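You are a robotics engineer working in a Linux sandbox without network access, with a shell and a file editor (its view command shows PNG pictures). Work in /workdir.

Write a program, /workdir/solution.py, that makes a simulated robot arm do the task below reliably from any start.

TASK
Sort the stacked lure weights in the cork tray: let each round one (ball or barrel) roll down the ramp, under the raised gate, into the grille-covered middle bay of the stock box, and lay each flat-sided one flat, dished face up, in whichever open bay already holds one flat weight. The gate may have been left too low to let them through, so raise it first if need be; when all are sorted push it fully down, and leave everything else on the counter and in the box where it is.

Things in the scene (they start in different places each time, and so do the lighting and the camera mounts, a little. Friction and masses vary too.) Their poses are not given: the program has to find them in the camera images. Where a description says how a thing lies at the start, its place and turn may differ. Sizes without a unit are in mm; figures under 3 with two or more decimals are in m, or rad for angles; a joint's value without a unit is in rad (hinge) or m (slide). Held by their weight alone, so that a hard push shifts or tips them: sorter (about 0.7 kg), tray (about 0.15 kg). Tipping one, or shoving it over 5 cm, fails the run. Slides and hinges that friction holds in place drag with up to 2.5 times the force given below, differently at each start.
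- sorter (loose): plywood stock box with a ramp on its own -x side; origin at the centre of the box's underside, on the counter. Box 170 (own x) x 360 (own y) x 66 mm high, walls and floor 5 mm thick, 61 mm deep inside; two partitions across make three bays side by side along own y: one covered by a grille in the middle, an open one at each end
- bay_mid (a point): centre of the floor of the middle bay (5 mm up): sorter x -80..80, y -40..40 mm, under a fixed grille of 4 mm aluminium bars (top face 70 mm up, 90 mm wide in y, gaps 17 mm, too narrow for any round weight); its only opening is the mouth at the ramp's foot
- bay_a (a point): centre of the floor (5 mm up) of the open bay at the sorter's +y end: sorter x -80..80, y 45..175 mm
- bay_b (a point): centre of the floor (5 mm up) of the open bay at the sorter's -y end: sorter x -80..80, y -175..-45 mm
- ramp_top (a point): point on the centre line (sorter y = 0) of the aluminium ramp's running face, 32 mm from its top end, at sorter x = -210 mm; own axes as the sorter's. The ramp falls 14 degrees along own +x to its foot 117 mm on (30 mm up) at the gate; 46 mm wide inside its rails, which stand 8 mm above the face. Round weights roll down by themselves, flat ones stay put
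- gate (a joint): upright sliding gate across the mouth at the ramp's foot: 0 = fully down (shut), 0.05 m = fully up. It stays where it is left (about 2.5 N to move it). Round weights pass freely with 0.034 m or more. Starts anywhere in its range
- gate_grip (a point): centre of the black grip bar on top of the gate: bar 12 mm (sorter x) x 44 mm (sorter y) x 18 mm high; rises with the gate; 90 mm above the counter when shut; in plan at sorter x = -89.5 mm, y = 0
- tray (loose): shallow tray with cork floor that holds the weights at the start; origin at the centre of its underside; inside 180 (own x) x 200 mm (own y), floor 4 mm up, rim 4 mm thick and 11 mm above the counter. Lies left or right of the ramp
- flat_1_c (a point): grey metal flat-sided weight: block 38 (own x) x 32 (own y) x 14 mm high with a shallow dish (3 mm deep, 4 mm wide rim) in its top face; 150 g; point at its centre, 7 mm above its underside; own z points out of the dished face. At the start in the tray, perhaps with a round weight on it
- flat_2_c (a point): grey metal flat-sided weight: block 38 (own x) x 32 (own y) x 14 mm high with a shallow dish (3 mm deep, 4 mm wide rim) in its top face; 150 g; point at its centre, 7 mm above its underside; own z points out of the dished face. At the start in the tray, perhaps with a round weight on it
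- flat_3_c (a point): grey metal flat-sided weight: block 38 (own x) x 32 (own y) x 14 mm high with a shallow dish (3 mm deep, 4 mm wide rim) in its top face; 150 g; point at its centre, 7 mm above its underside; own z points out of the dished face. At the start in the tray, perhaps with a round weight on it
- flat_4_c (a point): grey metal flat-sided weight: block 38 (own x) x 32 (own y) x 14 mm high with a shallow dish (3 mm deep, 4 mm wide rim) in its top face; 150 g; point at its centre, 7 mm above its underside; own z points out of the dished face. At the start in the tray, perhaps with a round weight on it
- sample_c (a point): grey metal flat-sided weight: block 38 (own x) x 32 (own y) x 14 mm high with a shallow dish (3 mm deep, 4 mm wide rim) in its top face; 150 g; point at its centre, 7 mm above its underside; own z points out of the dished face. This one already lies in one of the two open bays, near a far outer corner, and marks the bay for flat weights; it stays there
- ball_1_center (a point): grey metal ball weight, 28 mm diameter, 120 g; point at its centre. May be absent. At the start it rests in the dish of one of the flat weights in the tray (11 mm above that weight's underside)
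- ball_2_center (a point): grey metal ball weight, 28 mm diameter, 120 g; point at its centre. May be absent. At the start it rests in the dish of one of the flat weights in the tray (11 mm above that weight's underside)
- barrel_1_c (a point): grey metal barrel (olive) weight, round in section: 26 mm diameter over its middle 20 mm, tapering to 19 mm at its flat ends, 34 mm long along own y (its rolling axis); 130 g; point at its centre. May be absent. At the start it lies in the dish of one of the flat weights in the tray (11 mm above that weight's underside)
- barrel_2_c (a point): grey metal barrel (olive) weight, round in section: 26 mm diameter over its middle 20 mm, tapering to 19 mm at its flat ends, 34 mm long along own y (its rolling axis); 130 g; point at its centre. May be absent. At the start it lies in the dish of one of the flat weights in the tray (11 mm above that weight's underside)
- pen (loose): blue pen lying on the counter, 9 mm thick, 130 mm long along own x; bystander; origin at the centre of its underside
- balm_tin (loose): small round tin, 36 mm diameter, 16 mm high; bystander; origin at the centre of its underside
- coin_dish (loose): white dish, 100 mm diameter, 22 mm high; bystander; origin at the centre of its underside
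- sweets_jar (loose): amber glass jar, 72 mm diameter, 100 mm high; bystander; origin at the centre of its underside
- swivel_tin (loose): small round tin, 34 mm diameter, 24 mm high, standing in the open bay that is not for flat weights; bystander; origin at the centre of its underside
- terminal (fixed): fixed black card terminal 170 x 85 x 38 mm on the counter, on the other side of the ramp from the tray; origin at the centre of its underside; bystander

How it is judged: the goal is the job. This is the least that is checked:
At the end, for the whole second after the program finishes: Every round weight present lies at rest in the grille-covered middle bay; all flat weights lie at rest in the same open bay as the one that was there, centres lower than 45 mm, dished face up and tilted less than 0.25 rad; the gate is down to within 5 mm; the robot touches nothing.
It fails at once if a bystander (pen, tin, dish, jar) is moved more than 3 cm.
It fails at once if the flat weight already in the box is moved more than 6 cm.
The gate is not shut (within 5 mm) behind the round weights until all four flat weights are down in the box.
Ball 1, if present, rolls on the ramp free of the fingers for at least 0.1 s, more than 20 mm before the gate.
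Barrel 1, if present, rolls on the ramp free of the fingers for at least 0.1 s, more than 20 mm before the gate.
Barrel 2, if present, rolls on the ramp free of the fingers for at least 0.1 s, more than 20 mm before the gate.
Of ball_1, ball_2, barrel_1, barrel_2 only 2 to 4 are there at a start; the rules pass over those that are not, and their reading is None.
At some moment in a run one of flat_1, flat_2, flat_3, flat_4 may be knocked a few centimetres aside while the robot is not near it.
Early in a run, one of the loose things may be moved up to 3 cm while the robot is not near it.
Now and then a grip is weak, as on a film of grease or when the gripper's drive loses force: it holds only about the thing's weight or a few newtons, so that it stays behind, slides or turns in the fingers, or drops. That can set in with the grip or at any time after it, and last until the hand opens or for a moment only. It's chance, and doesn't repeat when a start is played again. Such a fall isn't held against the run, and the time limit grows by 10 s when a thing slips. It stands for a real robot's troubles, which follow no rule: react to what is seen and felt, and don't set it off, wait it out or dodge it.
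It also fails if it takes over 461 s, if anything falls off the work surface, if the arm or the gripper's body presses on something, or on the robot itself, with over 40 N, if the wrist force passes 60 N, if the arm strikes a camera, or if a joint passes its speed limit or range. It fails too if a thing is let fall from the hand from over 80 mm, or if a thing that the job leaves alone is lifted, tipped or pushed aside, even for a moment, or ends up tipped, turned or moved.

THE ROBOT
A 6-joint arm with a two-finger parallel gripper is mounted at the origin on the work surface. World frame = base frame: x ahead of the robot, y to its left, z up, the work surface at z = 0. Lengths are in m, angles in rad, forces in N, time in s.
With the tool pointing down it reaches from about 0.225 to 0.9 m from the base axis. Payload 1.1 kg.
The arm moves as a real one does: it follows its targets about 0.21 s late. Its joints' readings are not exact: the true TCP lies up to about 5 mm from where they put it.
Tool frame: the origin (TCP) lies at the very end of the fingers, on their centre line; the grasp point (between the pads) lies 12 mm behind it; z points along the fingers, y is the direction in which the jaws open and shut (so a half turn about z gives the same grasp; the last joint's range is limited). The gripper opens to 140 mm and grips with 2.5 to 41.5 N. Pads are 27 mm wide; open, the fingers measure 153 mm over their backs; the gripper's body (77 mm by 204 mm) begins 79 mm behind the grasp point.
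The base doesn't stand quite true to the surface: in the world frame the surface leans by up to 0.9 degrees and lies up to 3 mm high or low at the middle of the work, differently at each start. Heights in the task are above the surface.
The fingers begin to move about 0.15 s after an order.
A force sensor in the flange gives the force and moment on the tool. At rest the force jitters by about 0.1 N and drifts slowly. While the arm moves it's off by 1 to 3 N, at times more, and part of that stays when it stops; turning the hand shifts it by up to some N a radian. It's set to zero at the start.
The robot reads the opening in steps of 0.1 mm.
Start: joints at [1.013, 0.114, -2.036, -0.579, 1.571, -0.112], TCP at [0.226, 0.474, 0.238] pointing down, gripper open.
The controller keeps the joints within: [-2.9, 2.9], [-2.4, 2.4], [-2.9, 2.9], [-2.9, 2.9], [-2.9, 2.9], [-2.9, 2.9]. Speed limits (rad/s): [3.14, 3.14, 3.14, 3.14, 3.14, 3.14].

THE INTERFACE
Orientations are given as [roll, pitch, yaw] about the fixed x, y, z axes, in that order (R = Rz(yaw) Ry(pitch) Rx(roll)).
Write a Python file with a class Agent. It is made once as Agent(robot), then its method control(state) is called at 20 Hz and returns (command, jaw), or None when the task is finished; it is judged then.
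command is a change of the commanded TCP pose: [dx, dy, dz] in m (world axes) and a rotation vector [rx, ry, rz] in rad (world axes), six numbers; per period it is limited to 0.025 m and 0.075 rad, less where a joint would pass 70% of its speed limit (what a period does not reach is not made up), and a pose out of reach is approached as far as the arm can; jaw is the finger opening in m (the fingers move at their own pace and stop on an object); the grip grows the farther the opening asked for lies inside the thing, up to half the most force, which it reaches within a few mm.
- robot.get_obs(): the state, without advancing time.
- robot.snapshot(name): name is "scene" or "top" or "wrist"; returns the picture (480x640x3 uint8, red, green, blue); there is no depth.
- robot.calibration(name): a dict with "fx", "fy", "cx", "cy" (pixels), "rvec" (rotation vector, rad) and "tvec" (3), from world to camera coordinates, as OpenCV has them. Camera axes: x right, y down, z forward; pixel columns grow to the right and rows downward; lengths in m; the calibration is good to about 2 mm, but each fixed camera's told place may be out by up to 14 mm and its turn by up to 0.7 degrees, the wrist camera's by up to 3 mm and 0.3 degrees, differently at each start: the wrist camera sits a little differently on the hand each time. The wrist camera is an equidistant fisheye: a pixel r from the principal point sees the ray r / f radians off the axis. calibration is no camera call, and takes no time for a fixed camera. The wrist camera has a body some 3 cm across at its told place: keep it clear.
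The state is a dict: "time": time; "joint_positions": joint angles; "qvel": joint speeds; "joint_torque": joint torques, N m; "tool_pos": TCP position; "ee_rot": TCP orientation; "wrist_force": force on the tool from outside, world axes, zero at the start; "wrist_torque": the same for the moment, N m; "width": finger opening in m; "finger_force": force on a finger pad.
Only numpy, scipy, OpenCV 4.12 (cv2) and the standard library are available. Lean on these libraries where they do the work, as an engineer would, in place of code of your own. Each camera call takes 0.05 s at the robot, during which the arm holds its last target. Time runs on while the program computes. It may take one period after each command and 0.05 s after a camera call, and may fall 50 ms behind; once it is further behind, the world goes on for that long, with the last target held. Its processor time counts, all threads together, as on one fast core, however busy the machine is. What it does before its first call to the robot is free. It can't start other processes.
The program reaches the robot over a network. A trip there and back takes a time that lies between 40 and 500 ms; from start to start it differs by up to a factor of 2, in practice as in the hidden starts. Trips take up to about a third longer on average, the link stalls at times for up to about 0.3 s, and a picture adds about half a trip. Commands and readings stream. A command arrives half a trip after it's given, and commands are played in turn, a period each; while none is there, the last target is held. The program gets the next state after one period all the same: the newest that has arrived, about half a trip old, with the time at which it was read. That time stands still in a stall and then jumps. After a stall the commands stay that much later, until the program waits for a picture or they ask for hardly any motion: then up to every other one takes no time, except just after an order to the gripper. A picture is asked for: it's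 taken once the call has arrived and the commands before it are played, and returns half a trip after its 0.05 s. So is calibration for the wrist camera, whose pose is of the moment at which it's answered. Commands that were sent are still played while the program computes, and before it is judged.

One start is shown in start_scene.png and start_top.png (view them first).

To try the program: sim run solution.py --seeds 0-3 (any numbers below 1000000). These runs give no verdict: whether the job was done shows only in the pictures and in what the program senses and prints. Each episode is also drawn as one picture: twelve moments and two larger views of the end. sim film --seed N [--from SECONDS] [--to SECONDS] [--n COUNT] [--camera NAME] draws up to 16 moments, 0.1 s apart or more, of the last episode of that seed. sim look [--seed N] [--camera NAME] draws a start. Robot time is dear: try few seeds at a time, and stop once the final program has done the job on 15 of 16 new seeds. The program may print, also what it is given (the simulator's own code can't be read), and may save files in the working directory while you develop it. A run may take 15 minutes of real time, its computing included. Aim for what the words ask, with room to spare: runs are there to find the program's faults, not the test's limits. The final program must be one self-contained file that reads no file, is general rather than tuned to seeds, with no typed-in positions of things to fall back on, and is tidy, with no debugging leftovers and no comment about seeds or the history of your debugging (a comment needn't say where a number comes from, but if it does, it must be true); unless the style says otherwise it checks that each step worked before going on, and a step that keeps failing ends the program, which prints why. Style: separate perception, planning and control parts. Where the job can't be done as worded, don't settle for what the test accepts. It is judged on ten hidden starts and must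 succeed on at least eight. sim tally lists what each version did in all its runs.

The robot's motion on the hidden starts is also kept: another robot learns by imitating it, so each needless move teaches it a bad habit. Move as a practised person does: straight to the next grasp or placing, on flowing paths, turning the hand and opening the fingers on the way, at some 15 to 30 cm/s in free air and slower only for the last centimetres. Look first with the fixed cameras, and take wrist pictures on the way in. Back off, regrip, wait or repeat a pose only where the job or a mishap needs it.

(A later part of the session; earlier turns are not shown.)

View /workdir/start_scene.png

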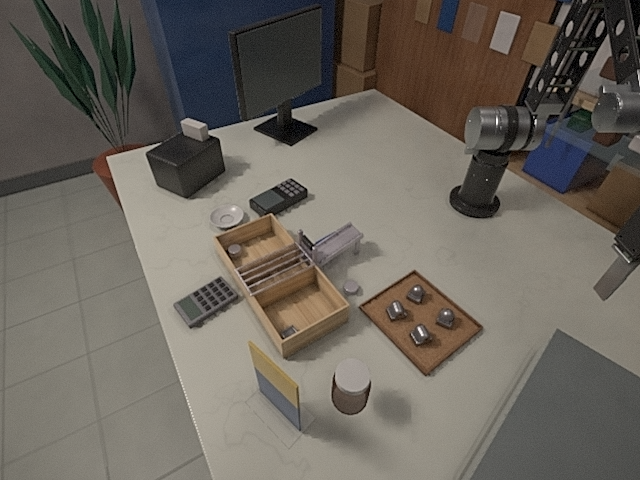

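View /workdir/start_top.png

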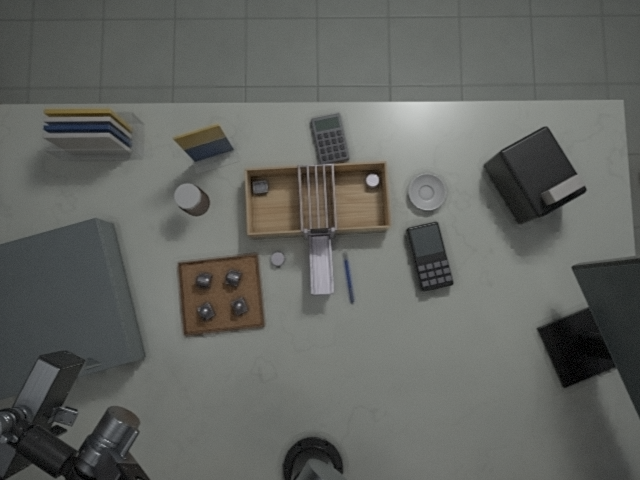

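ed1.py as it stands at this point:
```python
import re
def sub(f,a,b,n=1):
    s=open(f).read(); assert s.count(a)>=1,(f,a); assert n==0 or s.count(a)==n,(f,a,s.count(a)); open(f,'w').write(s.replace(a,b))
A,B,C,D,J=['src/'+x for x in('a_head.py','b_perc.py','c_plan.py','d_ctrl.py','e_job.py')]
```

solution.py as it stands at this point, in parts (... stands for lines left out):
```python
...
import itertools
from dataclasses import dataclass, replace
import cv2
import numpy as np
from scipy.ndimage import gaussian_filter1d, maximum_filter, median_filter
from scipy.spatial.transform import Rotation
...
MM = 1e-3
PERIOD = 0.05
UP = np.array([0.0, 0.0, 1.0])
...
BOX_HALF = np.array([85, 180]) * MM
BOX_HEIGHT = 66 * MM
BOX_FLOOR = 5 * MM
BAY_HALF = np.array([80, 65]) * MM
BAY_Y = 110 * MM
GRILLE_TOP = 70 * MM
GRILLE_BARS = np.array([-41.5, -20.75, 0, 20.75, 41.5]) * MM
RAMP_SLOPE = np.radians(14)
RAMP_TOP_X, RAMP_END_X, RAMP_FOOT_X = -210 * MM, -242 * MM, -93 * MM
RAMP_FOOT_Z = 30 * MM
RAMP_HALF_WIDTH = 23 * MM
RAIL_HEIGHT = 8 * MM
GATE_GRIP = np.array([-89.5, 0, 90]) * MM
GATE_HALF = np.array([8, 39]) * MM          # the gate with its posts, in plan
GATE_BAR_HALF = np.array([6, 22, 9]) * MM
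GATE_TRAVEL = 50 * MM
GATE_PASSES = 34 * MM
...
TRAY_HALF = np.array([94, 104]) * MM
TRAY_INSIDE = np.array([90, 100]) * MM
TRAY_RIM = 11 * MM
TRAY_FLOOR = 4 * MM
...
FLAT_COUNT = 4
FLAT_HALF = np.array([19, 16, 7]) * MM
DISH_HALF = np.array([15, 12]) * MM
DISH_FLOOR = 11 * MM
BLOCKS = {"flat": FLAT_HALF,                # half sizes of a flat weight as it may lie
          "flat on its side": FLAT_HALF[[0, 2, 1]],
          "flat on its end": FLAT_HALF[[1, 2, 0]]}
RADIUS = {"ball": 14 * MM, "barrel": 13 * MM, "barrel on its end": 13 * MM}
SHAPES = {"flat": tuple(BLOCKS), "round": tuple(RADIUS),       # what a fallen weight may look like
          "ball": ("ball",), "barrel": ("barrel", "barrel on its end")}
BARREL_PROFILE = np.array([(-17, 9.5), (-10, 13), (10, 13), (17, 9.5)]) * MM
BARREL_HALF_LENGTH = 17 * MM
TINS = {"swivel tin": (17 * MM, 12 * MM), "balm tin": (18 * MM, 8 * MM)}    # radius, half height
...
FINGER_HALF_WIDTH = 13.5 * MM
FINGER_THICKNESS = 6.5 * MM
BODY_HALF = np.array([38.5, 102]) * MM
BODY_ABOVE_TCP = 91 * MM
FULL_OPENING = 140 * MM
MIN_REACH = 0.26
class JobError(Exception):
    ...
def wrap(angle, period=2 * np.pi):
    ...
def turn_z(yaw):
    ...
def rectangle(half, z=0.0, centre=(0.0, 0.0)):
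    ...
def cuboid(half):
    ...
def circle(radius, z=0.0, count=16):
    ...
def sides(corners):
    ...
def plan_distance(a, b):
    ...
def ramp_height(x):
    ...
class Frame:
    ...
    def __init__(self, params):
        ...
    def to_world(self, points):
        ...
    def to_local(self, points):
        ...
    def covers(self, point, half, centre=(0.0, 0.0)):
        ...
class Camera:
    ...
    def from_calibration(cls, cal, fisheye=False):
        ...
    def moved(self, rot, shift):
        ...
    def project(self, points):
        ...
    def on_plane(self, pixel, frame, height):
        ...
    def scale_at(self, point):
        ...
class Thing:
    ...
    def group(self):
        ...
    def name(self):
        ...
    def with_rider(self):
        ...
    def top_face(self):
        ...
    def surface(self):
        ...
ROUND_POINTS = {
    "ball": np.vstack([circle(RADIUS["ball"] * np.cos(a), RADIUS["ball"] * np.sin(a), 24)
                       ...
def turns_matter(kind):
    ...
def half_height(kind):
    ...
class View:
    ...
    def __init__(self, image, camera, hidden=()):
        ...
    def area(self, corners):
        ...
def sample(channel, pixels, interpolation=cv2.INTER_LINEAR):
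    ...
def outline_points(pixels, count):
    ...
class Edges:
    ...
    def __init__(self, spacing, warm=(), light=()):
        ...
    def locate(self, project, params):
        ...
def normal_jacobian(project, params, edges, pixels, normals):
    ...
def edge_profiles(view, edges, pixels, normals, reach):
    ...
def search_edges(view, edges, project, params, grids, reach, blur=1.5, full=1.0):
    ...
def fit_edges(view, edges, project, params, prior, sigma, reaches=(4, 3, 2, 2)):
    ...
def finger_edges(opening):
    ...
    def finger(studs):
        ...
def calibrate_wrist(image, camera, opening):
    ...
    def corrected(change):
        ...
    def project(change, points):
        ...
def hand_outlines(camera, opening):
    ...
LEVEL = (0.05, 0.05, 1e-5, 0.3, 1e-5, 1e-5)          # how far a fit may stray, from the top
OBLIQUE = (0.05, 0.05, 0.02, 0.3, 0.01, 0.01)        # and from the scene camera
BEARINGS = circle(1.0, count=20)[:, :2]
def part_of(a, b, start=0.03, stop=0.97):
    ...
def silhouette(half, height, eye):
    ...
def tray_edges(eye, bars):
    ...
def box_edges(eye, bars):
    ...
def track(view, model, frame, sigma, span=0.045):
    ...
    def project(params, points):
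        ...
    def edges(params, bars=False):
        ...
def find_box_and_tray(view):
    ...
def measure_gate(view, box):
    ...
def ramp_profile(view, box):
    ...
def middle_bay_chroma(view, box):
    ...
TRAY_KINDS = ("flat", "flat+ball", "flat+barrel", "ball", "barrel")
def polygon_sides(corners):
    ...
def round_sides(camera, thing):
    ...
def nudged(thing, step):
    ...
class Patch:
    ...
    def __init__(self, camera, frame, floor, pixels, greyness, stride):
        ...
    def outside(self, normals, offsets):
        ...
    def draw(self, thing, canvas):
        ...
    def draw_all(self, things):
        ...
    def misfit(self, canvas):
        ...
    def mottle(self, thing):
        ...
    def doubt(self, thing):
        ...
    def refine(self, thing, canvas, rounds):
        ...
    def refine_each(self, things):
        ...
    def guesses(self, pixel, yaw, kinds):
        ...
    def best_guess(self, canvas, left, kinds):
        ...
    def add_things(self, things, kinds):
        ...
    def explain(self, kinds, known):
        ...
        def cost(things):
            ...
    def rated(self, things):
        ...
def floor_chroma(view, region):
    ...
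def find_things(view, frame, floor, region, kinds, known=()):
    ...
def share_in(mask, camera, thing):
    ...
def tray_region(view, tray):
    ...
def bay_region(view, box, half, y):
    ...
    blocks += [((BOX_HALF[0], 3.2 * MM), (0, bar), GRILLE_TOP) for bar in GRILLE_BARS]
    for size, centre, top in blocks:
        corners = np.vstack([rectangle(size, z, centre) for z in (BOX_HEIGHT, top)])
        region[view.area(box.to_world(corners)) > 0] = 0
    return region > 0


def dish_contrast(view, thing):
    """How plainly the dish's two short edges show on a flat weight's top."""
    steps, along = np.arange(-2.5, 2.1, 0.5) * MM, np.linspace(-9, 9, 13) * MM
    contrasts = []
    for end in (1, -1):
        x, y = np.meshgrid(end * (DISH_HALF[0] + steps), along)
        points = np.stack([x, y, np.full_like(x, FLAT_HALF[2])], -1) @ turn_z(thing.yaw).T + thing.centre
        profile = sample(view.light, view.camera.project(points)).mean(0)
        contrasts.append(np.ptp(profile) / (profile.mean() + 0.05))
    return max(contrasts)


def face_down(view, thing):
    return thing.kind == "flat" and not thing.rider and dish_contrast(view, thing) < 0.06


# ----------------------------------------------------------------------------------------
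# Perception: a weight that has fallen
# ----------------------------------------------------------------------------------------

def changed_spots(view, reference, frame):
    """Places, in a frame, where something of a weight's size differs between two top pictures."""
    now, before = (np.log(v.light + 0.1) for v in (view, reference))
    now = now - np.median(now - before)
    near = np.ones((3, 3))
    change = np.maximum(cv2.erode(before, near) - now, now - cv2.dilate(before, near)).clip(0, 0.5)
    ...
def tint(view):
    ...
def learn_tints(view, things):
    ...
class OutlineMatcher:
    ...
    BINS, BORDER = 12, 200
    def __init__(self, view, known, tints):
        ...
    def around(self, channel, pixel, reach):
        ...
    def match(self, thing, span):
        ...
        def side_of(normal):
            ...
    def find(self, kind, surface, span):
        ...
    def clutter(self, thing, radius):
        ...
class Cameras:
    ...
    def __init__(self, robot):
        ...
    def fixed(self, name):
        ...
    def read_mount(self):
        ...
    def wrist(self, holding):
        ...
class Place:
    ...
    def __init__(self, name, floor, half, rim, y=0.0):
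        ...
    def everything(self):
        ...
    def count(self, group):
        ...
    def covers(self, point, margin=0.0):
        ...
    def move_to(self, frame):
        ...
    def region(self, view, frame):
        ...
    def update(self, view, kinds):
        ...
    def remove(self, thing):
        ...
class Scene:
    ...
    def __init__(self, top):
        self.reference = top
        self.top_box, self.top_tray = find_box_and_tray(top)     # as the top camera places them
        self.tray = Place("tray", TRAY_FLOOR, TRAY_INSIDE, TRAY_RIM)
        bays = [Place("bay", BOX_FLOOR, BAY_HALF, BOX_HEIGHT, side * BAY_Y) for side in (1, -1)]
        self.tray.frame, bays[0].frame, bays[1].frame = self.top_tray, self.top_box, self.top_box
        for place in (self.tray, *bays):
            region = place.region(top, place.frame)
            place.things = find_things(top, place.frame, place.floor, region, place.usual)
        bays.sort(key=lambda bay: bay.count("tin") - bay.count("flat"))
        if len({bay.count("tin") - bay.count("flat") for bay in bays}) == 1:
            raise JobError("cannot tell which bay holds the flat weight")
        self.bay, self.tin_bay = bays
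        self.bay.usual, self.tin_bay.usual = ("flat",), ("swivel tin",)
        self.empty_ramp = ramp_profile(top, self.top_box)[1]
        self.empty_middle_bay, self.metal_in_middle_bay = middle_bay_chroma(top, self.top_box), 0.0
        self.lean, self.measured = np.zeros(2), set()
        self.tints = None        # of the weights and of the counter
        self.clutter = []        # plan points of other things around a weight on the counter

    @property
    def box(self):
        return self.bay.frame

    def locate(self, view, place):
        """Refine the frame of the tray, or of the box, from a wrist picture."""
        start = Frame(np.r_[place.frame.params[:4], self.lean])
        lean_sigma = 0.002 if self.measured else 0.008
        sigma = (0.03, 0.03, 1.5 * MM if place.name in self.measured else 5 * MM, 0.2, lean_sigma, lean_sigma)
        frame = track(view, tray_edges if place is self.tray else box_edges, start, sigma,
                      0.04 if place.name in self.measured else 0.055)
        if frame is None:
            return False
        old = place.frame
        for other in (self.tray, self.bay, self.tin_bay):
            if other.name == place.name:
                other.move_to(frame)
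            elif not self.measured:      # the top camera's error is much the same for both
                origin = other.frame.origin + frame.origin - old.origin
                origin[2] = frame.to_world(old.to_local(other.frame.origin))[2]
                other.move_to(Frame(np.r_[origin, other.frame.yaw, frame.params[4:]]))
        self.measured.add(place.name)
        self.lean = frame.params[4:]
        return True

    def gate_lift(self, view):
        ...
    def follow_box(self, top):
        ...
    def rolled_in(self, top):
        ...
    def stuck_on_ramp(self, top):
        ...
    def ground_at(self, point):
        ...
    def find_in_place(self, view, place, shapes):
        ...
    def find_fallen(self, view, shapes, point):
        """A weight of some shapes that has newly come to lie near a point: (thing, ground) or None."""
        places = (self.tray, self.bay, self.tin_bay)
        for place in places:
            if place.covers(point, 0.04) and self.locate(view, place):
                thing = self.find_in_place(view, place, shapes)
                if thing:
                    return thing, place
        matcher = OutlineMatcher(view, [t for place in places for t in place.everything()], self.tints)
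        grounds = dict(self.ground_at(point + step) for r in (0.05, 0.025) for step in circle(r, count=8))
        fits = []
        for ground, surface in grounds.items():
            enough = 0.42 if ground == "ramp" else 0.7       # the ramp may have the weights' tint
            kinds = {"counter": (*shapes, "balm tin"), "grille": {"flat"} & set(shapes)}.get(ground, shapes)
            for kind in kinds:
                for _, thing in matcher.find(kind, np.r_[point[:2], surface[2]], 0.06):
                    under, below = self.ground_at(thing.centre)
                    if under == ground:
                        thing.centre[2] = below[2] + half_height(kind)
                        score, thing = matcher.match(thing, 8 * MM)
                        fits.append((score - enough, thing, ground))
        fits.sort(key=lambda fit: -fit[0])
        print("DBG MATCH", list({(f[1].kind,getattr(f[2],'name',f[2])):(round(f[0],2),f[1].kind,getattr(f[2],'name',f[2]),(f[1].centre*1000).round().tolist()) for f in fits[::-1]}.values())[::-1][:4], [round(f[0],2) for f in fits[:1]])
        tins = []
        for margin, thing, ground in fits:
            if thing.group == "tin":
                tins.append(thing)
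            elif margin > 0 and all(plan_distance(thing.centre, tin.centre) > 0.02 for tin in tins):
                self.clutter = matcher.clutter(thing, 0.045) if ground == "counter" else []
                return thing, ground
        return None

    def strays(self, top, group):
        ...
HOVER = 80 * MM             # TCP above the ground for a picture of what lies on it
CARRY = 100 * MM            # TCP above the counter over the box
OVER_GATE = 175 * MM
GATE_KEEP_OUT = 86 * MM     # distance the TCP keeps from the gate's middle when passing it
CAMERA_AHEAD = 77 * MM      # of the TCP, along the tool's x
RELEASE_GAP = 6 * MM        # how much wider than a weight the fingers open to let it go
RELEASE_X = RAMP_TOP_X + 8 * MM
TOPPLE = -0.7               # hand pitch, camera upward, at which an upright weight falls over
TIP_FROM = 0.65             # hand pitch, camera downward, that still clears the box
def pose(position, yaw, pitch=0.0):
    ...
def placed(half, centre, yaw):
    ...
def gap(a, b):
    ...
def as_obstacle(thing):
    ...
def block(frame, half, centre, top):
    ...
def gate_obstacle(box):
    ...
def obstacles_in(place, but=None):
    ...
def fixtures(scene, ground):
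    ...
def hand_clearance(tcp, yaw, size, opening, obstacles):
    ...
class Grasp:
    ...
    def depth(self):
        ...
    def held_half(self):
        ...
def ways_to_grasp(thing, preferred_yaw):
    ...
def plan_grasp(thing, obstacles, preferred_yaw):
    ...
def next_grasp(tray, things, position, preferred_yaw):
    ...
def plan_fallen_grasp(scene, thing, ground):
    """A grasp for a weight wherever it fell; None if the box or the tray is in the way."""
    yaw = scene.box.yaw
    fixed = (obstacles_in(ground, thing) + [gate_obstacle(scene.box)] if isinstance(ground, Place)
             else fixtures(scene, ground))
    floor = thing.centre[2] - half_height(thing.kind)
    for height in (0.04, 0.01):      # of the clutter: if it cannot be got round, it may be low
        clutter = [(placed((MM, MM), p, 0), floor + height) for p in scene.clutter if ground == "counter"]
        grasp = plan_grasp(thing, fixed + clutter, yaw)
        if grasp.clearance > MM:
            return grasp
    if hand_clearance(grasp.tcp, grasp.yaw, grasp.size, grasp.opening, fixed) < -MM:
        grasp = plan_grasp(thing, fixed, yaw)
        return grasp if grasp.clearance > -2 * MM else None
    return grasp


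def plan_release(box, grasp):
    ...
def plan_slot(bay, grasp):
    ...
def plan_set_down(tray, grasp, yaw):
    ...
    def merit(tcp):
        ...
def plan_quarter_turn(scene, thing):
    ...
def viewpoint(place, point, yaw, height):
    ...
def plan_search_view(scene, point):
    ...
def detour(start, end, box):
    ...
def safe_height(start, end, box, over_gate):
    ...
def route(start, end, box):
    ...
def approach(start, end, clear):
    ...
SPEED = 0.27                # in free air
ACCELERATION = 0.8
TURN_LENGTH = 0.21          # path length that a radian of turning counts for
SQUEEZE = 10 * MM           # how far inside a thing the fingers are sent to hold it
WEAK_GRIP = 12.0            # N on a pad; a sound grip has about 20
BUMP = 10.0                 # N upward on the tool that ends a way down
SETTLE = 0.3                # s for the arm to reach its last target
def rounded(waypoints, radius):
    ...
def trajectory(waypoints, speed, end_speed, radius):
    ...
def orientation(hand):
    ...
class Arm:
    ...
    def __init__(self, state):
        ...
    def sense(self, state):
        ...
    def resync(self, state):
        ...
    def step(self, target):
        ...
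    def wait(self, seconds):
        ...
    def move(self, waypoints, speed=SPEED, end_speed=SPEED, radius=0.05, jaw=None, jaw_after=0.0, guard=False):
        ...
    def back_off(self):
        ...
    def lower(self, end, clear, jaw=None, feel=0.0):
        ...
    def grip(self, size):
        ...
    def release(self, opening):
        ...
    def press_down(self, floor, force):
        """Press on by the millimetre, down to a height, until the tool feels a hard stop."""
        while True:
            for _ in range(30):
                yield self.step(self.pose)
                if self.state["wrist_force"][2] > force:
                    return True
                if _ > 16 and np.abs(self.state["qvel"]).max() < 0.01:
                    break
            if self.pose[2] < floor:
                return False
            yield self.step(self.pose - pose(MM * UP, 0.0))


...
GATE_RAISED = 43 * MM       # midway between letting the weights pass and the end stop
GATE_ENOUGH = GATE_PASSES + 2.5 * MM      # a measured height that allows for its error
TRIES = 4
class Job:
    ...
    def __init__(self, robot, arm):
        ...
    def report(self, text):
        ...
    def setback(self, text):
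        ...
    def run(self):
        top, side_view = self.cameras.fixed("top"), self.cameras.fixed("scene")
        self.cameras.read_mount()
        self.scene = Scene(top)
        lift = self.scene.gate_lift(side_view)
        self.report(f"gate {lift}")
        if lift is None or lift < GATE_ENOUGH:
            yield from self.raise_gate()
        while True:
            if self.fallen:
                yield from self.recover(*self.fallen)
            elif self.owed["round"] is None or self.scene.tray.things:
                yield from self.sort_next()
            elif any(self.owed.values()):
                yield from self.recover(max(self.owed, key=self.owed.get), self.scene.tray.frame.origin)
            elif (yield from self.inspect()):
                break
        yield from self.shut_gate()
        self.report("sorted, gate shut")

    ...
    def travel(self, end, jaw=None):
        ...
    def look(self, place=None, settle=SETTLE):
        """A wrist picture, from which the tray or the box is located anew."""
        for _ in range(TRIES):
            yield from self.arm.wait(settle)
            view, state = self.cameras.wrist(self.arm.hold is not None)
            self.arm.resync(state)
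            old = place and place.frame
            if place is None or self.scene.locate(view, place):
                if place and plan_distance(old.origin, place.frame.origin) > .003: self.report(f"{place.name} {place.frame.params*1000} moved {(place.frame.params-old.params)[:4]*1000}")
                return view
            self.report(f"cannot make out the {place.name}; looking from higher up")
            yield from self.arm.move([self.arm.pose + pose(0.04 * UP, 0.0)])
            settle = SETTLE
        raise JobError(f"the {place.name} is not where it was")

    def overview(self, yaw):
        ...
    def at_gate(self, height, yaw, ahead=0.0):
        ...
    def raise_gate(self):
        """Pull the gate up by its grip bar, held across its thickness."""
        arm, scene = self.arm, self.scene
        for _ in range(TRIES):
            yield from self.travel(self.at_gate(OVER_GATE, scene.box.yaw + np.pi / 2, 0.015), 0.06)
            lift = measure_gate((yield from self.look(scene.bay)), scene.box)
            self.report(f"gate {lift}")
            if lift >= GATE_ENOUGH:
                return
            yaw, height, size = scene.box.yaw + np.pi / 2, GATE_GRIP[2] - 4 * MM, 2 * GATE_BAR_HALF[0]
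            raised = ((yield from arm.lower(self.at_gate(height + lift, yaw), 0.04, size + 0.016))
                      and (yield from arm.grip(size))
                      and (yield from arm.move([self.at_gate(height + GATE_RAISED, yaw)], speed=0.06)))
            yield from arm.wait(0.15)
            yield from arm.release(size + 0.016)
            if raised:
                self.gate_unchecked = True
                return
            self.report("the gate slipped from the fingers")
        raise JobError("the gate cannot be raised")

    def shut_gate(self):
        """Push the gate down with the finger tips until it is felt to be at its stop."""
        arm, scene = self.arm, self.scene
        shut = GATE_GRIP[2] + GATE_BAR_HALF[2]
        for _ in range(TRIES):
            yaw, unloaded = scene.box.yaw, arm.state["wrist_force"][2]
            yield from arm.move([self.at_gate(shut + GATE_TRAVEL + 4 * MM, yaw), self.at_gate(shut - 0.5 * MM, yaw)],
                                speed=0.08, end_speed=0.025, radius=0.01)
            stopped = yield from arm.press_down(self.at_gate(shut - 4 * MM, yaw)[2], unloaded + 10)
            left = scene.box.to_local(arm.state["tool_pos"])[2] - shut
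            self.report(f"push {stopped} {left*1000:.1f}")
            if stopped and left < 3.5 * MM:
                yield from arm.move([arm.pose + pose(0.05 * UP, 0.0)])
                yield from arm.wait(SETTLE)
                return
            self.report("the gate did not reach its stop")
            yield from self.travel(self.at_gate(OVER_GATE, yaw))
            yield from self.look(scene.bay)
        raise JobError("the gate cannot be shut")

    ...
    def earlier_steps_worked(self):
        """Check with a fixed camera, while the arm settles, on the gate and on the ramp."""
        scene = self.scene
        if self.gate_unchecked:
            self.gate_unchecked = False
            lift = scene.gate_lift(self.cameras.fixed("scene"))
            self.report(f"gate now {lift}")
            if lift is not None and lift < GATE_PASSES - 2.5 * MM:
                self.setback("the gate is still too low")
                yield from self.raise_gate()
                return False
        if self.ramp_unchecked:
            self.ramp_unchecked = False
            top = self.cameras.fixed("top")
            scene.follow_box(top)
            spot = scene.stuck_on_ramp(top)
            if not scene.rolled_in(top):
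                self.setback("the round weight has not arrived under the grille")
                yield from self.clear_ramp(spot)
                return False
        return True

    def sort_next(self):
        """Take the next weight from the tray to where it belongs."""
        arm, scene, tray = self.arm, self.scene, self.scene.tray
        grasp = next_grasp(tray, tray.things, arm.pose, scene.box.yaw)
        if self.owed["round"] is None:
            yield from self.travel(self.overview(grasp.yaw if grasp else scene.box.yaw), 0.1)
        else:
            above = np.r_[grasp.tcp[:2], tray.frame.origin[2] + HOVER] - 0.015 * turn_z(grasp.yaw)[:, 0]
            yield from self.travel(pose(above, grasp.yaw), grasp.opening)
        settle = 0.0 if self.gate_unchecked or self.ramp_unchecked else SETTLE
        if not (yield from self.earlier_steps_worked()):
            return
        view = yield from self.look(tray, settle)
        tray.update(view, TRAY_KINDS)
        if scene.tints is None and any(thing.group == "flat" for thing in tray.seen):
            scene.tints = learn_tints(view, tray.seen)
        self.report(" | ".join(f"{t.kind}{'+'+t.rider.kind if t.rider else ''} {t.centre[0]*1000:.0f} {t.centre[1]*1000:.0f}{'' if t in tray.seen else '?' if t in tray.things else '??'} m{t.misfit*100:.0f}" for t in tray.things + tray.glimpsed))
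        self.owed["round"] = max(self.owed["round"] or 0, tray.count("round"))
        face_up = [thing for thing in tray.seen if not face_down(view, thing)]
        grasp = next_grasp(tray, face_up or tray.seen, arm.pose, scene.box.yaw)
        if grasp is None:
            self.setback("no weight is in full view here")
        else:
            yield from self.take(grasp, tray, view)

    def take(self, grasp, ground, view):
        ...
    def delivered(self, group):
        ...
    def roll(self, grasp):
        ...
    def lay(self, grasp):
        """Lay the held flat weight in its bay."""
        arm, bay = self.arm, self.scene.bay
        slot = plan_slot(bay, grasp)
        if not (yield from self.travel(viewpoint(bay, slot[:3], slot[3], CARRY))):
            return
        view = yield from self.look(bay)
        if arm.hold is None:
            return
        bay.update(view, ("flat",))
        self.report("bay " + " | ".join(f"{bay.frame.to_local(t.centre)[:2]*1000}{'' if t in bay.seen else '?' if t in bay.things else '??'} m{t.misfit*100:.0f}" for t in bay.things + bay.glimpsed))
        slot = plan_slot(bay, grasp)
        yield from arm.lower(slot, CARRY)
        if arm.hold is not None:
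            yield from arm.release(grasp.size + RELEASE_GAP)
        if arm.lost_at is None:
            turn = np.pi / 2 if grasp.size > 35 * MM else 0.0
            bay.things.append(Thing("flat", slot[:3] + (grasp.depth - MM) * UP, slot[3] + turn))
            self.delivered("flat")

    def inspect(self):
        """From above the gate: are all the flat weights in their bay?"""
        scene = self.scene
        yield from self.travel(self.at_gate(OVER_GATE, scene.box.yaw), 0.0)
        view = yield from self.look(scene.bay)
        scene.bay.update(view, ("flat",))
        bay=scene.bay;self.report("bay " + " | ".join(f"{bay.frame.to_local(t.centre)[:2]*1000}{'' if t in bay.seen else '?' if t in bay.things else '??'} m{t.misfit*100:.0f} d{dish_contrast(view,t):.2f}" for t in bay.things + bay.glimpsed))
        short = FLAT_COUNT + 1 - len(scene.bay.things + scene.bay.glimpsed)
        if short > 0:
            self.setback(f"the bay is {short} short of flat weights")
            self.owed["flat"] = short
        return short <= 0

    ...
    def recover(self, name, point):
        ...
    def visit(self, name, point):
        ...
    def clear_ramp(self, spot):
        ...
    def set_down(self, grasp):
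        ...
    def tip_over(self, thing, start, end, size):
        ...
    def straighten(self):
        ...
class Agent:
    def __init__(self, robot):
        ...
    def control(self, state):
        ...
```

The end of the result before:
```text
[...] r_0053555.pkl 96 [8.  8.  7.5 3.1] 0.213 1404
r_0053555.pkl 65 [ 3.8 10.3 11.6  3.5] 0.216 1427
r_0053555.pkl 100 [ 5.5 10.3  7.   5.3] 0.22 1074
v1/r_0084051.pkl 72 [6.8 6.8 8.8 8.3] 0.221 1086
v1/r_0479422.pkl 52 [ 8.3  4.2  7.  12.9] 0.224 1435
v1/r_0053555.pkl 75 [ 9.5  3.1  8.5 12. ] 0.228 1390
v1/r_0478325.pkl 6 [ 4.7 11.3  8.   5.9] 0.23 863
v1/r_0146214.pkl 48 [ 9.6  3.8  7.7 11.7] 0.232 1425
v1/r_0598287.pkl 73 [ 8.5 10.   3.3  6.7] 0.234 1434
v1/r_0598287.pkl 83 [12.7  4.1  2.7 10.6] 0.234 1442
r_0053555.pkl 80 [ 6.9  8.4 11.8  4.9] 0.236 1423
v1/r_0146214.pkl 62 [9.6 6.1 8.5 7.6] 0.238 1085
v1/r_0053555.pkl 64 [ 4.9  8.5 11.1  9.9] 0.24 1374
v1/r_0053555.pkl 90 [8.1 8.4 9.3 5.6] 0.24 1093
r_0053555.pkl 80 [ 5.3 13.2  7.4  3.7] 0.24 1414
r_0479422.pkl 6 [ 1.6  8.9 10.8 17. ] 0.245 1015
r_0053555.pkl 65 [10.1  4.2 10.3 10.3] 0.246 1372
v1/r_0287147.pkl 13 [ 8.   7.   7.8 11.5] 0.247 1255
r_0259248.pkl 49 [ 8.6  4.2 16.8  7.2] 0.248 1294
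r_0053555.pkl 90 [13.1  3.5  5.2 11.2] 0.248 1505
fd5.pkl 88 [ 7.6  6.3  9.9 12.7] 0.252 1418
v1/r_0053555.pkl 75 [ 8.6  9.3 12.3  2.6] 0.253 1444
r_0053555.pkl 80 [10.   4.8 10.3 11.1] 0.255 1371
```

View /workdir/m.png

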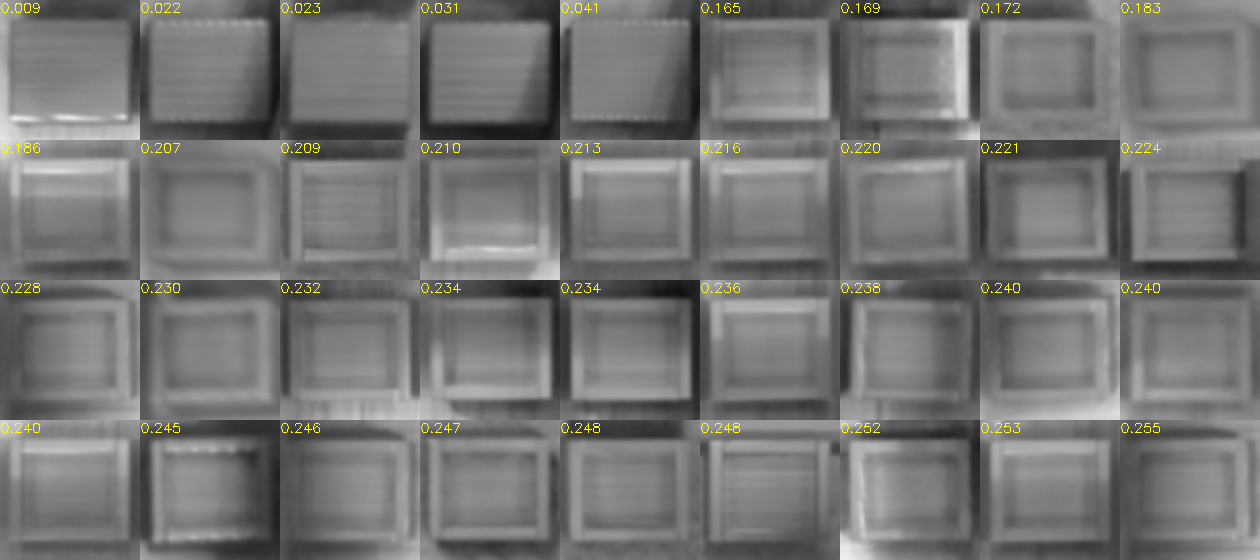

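```bash
cd /workdir && cat > ed6.py <<'E'
from ed1 import *
s=open(B).read()
a=s.index('def dish_contrast');b=s.index('# -----',a)
s=s[:a]+'''def dish_contrast(view, thing):
    """How plainly the dark line inside the dish's rim shows on a flat weight's top.

    The brushed metal is streaked along the long sides, so these count for less.
    """
    across, along = np.meshgrid(np.arange(-5, 2.6, 0.5) * MM, np.linspace(-0.75, 0.75, 25))
    depths = np.zeros(2)
    for axis, end in itertools.product((0, 1), (1, -1)):
        points = np.full(across.shape + (3,), FLAT_HALF[2])
        points[..., axis], points[..., 1 - axis] = end * (DISH_HALF[axis] + across), along * DISH_HALF[1 - axis]
        light = sample(view.light, view.camera.project(points @ turn_z(thing.yaw).T + thing.centre)).mean(0)
        banks = np.minimum(np.maximum.accumulate(light), np.maximum.accumulate(light[::-1])[::-1])
        depths[axis] += (banks - light).max() / (light.mean() + 0.05)
    return depths[0] + min(depths[1] / 2, 0.06)


def face_down(view, thing):
    return thing.kind == "flat" and not thing.rider and dish_contrast(view, thing) < 0.08


'''+s[b:]
open(B,'w').write(s)
sub(B,'for r in (0.05, 0.025) for step','for r in (0.07, 0.03) for step')
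sub(B,'np.r_[point[:2], surface[2]], 0.06)','np.r_[point[:2], surface[2]], 0.085)')
sub(B,'''        self.bay.usual, self.tin_bay.usual =''','''        self.sample_spots = [self.box.to_local(thing.centre) for thing in self.bay.things]
        self.bay.usual, self.tin_bay.usual =''')
sub(B,'''    def locate(self, view, place):''','''    def was_in_bay(self, thing):
        """Whether a thing is the flat weight that marked the bay."""
        return any(plan_distance(self.box.to_local(thing.centre), spot) < 0.025 for spot in self.sample_spots)

    def locate(self, view, place):''')
sub(C,'''    if hand_clearance(grasp.tcp, grasp.yaw, grasp.size, grasp.opening, fixed) < -MM:
        grasp = plan_grasp(thing, fixed, yaw)
        return grasp if grasp.clearance > -2 * MM else None
    return grasp
''','''    if hand_clearance(grasp.tcp, grasp.yaw, grasp.size, grasp.opening, fixed) < -MM:
        grasp = plan_grasp(thing, fixed, yaw)
        return grasp if grasp.clearance > -4 * MM else None      # the arm and the box give a little
    return grasp
''')
sub(J,'''        """From above the gate: are all the flat weights in their bay?"""''','''        """From above the gate: are all the flat weights in their bay, dished face up?"""''')
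sub(J,'''        short = FLAT_COUNT + 1''','''        for thing in scene.bay.seen:
            if face_down(view, thing) and not scene.was_in_bay(thing):
                self.setback("a flat weight in the bay lies face down")
                scene.bay.remove(thing)
                self.owed["flat"], self.fallen = 1, ("flat", thing.centre)
                return False
        short = FLAT_COUNT + 1''')
E
python3 ed6.py; sh build.sh "1:.16, 5:.15"; sim run dev.py --seeds 4 > o.txt;  sh build.sh "3:.15"; sim run dev.py --seeds 5 >> o.txt; cat o.txt
```

```text
seed 4: ran (12.73 s, 1.15 s of it while the program computed)
  peaks (forces smoothed over 0.04 s; joint_speed as a share of its limit): {'wrist_N': 4.32, 'joint_speed': 0.23}
  printed:
       0.0 s  gate 0.047
    data/r_0146214.pkl
       5.5 s  tray [ 458.7 -238.     2.2   46.3   -0.9   14.3] moved [ 6.5 -5.2  2.2 19.5]
       5.5 s  flat+ball 506 -277 m1 | flat 498 -193 m0 | flat 423 -277 m0 | flat+barrel 421 -200 m2
    DBG take barrel  clear 74.2 False
    INJECT 1 [454.5 -40.1 112.3 -76.2   0. ]
       9.1 s  the barrel slipped from the fingers
    DBG MATCH [(0.28, 'barrel', 'counter', [467.0, 28.0, 15.0]), (0.09, 'balm tin', 'counter', [466.0, 28.0, 10.0]), (-0.08, 'barrel on its end', 'counter', [466.0, 25.0, 19.0])] [0.28]
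    DBG found barrel [466.9  27.7  14.9] 0.0 counter
    Stopped: the barrel lies where the fingers cannot get at it
seed 4 drawn, picture: /workdir/pics/film_24_4.png
1 run
seed 5: ran (112.16 s, 2.58 s of it while the program computed)
  peaks (forces smoothed over 0.04 s; joint_speed as a share of its limit): {'wrist_N': 11.83, 'joint_speed': 0.6}
  printed:
       0.0 s  gate 0.014000000000000002
    data/r_0197013.pkl
       6.1 s  gate 0.012
      11.3 s  gate now 0.04
      12.8 s  tray [442.4 177.6  -0.2 -13.3  13.3   2.1] moved [-4.1 -0.8  1.4 29.4]
      12.8 s  flat 488 216 m0 | flat+barrel 481 138 m1 | flat+ball 402 223 m1 | flat 406 140 m0
    DBG take ball  clear 51.0 False
    DBG ramp -0.08
    DBG grille 432 432
      22.2 s  flat 488 217 m0 | flat+barrel 481 139 m1 | flat 402 223 m0 | flat 406 140 m0
    DBG take barrel  clear 1000.0 False
    DBG ramp -0.07
    DBG grille 1094 662
      30.9 s  flat 488 217 m0 | flat 481 138 m0 | flat 402 223 m0 | flat 406 140 m0
    DBG take flat dish 0.23 clear 29.9 False
    INJECT 3 [597.8  43.6  96.3  34.5   0. ]
      35.4 s  the flat slipped from the fingers
    DBG found flat [639.1  51.1   9.7] 0.001934669679030776 bay
    DBG take flat dish 0.03 clear 14.9 False
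      44.9 s  set the flat down in the tray for a better grasp
    DBG found flat [471.5 157.5  10.8] 0.002071264898404479 tray
    DBG take flat dish 0.04 clear 12.0 False
      54.6 s  tipped a flat weight that lay face down
    DBG found flat on its end [480.7 166.6  22.5] 0.009779928252100945 tray
    DBG take flat on its end  clear 49.9 False
      60.9 s  set the flat on its end down in the tray for a better grasp
    DBG found flat [456.8 157.8  10.5] 0.004137556999921799 tray
    DBG take flat dish 0.26 clear 12.1 False
      68.7 s  bay [ 47.4 147.2] m1
      73.6 s  flat 488 217 m0 | flat 424 100 m0 | flat 402 223 m0 | flat 405 140? m0
    DBG take flat dish 0.25 clear 29.4 False
      78.3 s  bay [56.4 79.9] m1 | [ 47.4 147.1] m1
      83.1 s  flat 424 102 m0 | flat 402 225? m0
    DBG take flat dish 0.36 clear 48.7 False
      88.8 s  bay [55.9 79.9] m0 | [ 47.4 147.1] m1 | [13.5 79.1] m0
      93.3 s  flat 402 224 m0
    DBG take flat dish 0.25 clear 23.6 False
      96.1 s  the flat slipped from the fingers
    DBG found flat [401.7 222.6  11.8] 0.0027723698876798153 tray
    DBG take flat dish 0.25 clear 24.5 False
     102.8 s  bay [55.9 79.3] m1 | [ 47.4 147.1] m0 | [12.8 79.2] m0 | [-31.  80.]? m0
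     107.3 s  bay [55.8 79.9] m1 d0.24 | [ 47.4 146.5] m2 d0.31 | [  9.1 127.8] m0 d0.28 | [13.  79.4] m1 d0.26 | [-29.4  80.2] m0 d0.26
     109.5 s  push True 0.8
     110.4 s  sorted, gate shut
seed 5 drawn, picture: /workdir/pics/film_25_5.png
1 run
```

```bash
cd /workdir && python3 - <<'E'
exec(open('rp.py').read())
r=Run('data/r_0146214.pkl');sc=Scene(r.view(r.shots[0]));v=r.view(r.at(5.5));sc.locate(v,sc.tray);sc.tray.update(v,TRAY_KINDS);sc.tints=learn_tints(v,sc.tray.seen)
v=r.view(r.at(11));th,g=sc.find_fallen(v,SHAPES['barrel'],np.array([.45,-.03,.1]))
for k in (0,1):
    print(sc.box.params*1000,sc.box.to_local(th.centre)*1000,th.yaw-sc.box.yaw)
    gr=plan_grasp(th,fixtures(sc,g),sc.box.yaw);print(gr.clearance,gr.yaw,gr.makeshift,gr.opening)
    print(sc.locate(v,sc.bay))
E
```

```text
DBG MATCH [(0.29, 'barrel', 'counter', [466.0, 28.0, 15.0]), (0.1, 'balm tin', 'counter', [466.0, 29.0, 10.0]), (-0.07, 'barrel on its end', 'counter', [466.0, 24.0, 19.0])] [0.29]
[632.84  66.64  -0.51 -69.44  -0.9   14.29] [-163.55  -49.92   13.  ] 3.0364961437124744
-0.0059733530900602395 -0.17453292519943286 False 0.039
True
[630.56  68.3   -1.54 -56.81  -1.15  13.5 ] [-161.81  -49.39   14.18] 3.023867557885102
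-0.006579135070008873 -0.17453292519943234 False 0.039
True
```

```bash
cd /workdir && cat > ed7.py <<'E'
from ed1 import *
import re
s=open(J).read()
s=s.replace('self.report(f"gate {lift}")','print("DBG gate", lift)').replace('self.report(f"gate now {lift}")','print("DBG gate now", lift)')
s=s.replace('            old = place and place.frame\n','            old = place and place.frame  # DBG\n')
s=s.replace('self.report(f"{place.name} {place.frame.params*1000} moved','self.report(f"DBG {place.name} {place.frame.params*1000} moved')
s=s.replace('self.report(f"push ','self.report(f"DBG push ').replace('self.report(" | ".join','self.report("DBG tray " + " | ".join').replace('self.report("bay " +','self.report("DBG bay " +')
open(J,'w').write(s)
sub(D,'''            for _ in range(30):
                yield self.step(self.pose)
                if self.state["wrist_force"][2] > force:
                    return True
                if _ > 16 and''','''            for tick in range(30):
                yield self.step(self.pose)
                if self.state["wrist_force"][2] > force:
                    return True
                if tick > 16 and''')
E
python3 ed7.py; cat > build.sh <<'E'
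cat src/a_head.py src/b_perc.py src/c_plan.py src/d_ctrl.py src/e_job.py > all.tmp; grep -v DBG all.tmp > solution.py; (cat all.tmp hooks.py; echo "INJECT={$1}") > dev.py; rm all.tmp
E
sh build.sh; python3 -m pyflakes solution.py; awk 'length>110{print FILENAME":"FNR": "$0}' solution.py; python3 - <<'E'
import re,ast
s=open('/workdir/solution.py').read()
names=set(re.findall(r'^(?:def|class) (\w+)',s,re.M))|set(re.findall(r'^    def (\w+)',s,re.M))|set(re.findall(r'\b([A-Z][A-Z_]{2,})\b',s))
print([n for n in names if len(re.findall(r'\b'+n+r'\b',s))<2]); print(s.count('\n'))
E
sh build.sh "1:.11, 5:.26"; sim run dev.py --seeds 9,13,14 > o.txt; grep -v "DBG ramp" o.txt
```

```text
solution.py:745:         patch = Patch(camera, frame, floor, np.c_[u, v], np.clip((warm - chroma) / (warm - metal), 0, 1), stride)
solution.py:785:         points[..., axis], points[..., 1 - axis] = end * (DISH_HALF[axis] + across), along * DISH_HALF[1 - axis]
solution.py:980:         self.glimpsed = [t for t in found if all(plan_distance(t.centre, k.centre) > 12 * MM for k in self.things)]
solution.py:1131:         for place, frame in ((self.tray, self.top_tray), (self.bay, self.top_box), (self.tin_bay, self.top_box)):
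solution.py:1144:                     and np.hypot(*(ways - point)[:, :2].T).min() < 0.125 and np.hypot(*point[:2]) > MIN_REACH):
solution.py:1242:         finger = placed((FINGER_HALF_WIDTH, (outer - inner) / 2), tcp + side * (outer + inner) / 2 * jaw_axis, yaw)
solution.py:1276:         return [(thing.yaw, 2 * BARREL_HALF_LENGTH), (thing.yaw + np.pi / 2, 2 * RADIUS["barrel"])], (6, 3, -2.5)
solution.py:1577:     def move(self, waypoints, speed=SPEED, end_speed=SPEED, radius=0.05, jaw=None, jaw_after=0.0, guard=False):
solution.py:1595:             if jaw is not None and plan_distance(self.pose, poses[0]) + abs(self.pose[2] - poses[0, 2]) >= jaw_after:
solution.py:1758:             yield from arm.move([self.at_gate(shut + GATE_TRAVEL + 4 * MM, yaw), self.at_gate(shut - 0.5 * MM, yaw)],
['INTER_LINEAR', 'Agent', 'MORPH_OPEN']
2014
seed 9: ran (23.22 s, 1.06 s of it while the program computed)
  peaks (forces smoothed over 0.04 s; joint_speed as a share of its limit): {'wrist_N': 4.15, 'joint_speed': 0.34}
  printed:
    DBG gate 0.004
    data/r_0053555.pkl
       5.6 s  DBG bay [672.4 -17.6  -5.5  42.    0.7  10.1] moved [-16.4  -8.   -5.5   8.4]
    DBG gate 0.003
    DBG gate now 0.043
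      12.1 s  DBG tray flat+barrel 472 308 m1 | flat+barrel 503 232 m1 | flat+ball 397 272 m1 | flat+ball 428 201 m1
    DBG take ball  clear 31.9 False
    INJECT 1 [469.9  97.1 104.4  42.    0. ]
      16.2 s  the ball slipped from the fingers
    DBG MATCH [(-0.24, 'balm tin', 'counter', [505.0, 83.0, 5.0]), (-0.51, 'ball', 'counter', [508.0, 72.0, 11.0])] [-0.24]
    DBG grille 0 0
    DBG strays []
    Stopped: a round weight is lost and cannot be found
seed 13: ran (112.49 s, 3.03 s of it while the program computed)
  peaks (forces smoothed over 0.04 s; joint_speed as a share of its limit): {'wrist_N': 17.19, 'joint_speed': 0.44}
  printed:
    DBG gate 0.0
    data/r_0071415.pkl
       5.5 s  DBG bay [657.5   6.2  -4.1 -30.9   6.7   5.3] moved [-15.6 -13.2  -4.1   6.6]
    DBG gate 0.0
    DBG gate now 0.040999999999999995
      12.2 s  DBG tray [ 434.5 -276.1   -1.8 -192.6    6.9    6.2] moved [0.1 5.1 3.1 1.8]
      12.2 s  DBG tray flat+barrel 487 -248 m1 | flat+ball 471 -321 m1 | flat+ball 400 -221 m1 | flat+barrel 387 -307 m1
    DBG take barrel  clear 37.5 False
    INJECT 1 [ 429.3 -191.1  103.5   28.8    0. ]
      15.9 s  the barrel slipped from the fingers
    DBG found barrel [ 436.9 -217.    15.2] 0.017427508653215497 tray
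    DBG take barrel  clear 4.2 False
    DBG grille 824 824
      27.3 s  DBG tray flat+barrel 487 -248 m1 | flat+ball 471 -321 m1 | flat+ball 400 -222 m1 | flat 387 -307 m0
    DBG take ball  clear 56.1 False
    DBG grille 1481 657
      36.0 s  DBG tray flat+barrel 487 -249 m1 | flat 387 -308 m0 | flat+ball 471 -322? m1 | flat 399 -222? m1
    DBG take barrel  clear 26.9 False
      38.6 s  the barrel slipped from the fingers
    DBG found barrel [ 485.9 -248.2   26.2] 0.0 tray
    DBG take barrel  clear 27.4 False
    INJECT 5 [506.2  11.5 118.2 -29.9   0. ]
      45.0 s  the barrel slipped from the fingers
    DBG MATCH [(-0.42, 'barrel on its end', 'counter', [560.0, 48.0, 15.0]), (-0.46, 'balm tin', 'counter', [573.0, -31.0, 5.0])] [-0.42]
    DBG grille 2324 843
      50.0 s  it has rolled in after all
      55.3 s  DBG tray flat 488 -248 m0 | flat+ball 471 -321 m1 | flat 407 -183 m0 | flat 387 -307 m0
    DBG take ball  clear 1000.0 False
    DBG grille 2601 278
      64.8 s  DBG tray flat 408 -183 m0 | flat 488 -248 m0 | flat 387 -306 m0 | flat 471 -322? m1
    DBG take flat dish 0.21 clear 53.9 False
      71.0 s  DBG bay [ 48.7 149.7] m1
      76.2 s  DBG tray flat 487 -249 m0 | flat 386 -306 m0 | flat 471 -321? m1
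    DBG take flat dish 0.34 clear 18.2 False
      81.2 s  DBG bay [54.5 82. ] m0 | [ 48.9 149.5] m1
      86.3 s  DBG tray flat 470 -321 m0 | flat 386 -306? m0
    DBG take flat dish 0.22 clear 25.0 False
      91.6 s  DBG bay [54.7 82. ] m0 | [ 48.7 149.4] m1 | [10.1 81.4] m0
      96.8 s  DBG tray flat 386 -305 m0
    DBG take flat dish 0.29 clear 26.9 False
     102.3 s  DBG bay [54.6 82.1] m0 | [ 48.7 149.4] m1 | [ 9.8 81.5] m0 | [-35.3  80.9] m0
     106.9 s  DBG bay [54.7 81.9] m0 d0.26 | [  9.4 132.5] m1 d0.20 | [ 48.8 149.1] m1 d0.41 | [ 9.8 81.5] m0 d0.24 | [-35.6  81.3] m0 d0.21
     109.9 s  DBG push True 0.8
     110.8 s  sorted, gate shut
seed 14: ran (29.3 s, 2.57 s of it while the program computed)
  peaks (forces smoothed over 0.04 s; joint_speed as a share of its limit): {'wrist_N': 6.96, 'joint_speed': 0.4}
  printed:
    DBG gate 0.009000000000000001
    data/r_0384963.pkl
       5.3 s  DBG bay [658.6 -20.8  -2.8  51.6  -3.4  -3.1] moved [ -0.3 -15.8  -2.8  -6.2]
    DBG gate 0.0
    DBG gate now 0.047
      12.2 s  DBG tray [379.2 281.8  -5.4 141.1  -3.7  -2.8] moved [ 3.2  3.7 -0.7 -2.7]
      12.2 s  DBG tray flat+ball 430 246 m2 | flat+ball 410 326 m1 | flat+barrel 348 232 m1 | flat+barrel 334 325 m1
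    DBG take barrel  clear 41.6 False
    INJECT 1 [408.4 130.4 104.8 -75.    0. ]
      16.0 s  the barrel slipped from the fingers
    DBG MATCH [(-0.46, 'barrel', 'counter', [409.0, 166.0, 8.0]), (-0.51, 'balm tin', 'counter', [489.0, 49.0, 4.0]), (-0.55, 'barrel on its end', 'counter', [419.0, 168.0, 12.0])] [-0.46]
    DBG grille 0 0
    DBG strays [[556.5 -22.4   8.9]
     [480.4  37.5   8.4]]
    DBG MATCH [(-0.19, 'barrel', 'counter', [544.0, -79.0, 10.0]), (-0.27, 'barrel on its end', 'counter', [543.0, -71.0, 14.0]), (-0.33, 'balm tin', 'counter', [546.0, -80.0, 5.0])] [-0.19]
    DBG MATCH [(-0.46, 'balm tin', 'counter', [533.0, 59.0, 5.0]), (-0.47, 'barrel', 'counter', [558.0, 18.0, 10.0]), (-0.51, 'barrel on its end', 'counter', [537.0, 50.0, 14.0])] [-0.46]
    Stopped: a round weight is lost and cannot be found
seed 9 drawn, picture: /workdir/pics/film_28_9.png
seed 13 drawn, picture: /workdir/pics/film_28_13.png
seed 14 drawn, picture: /workdir/pics/film_28_14.png
3 run
```

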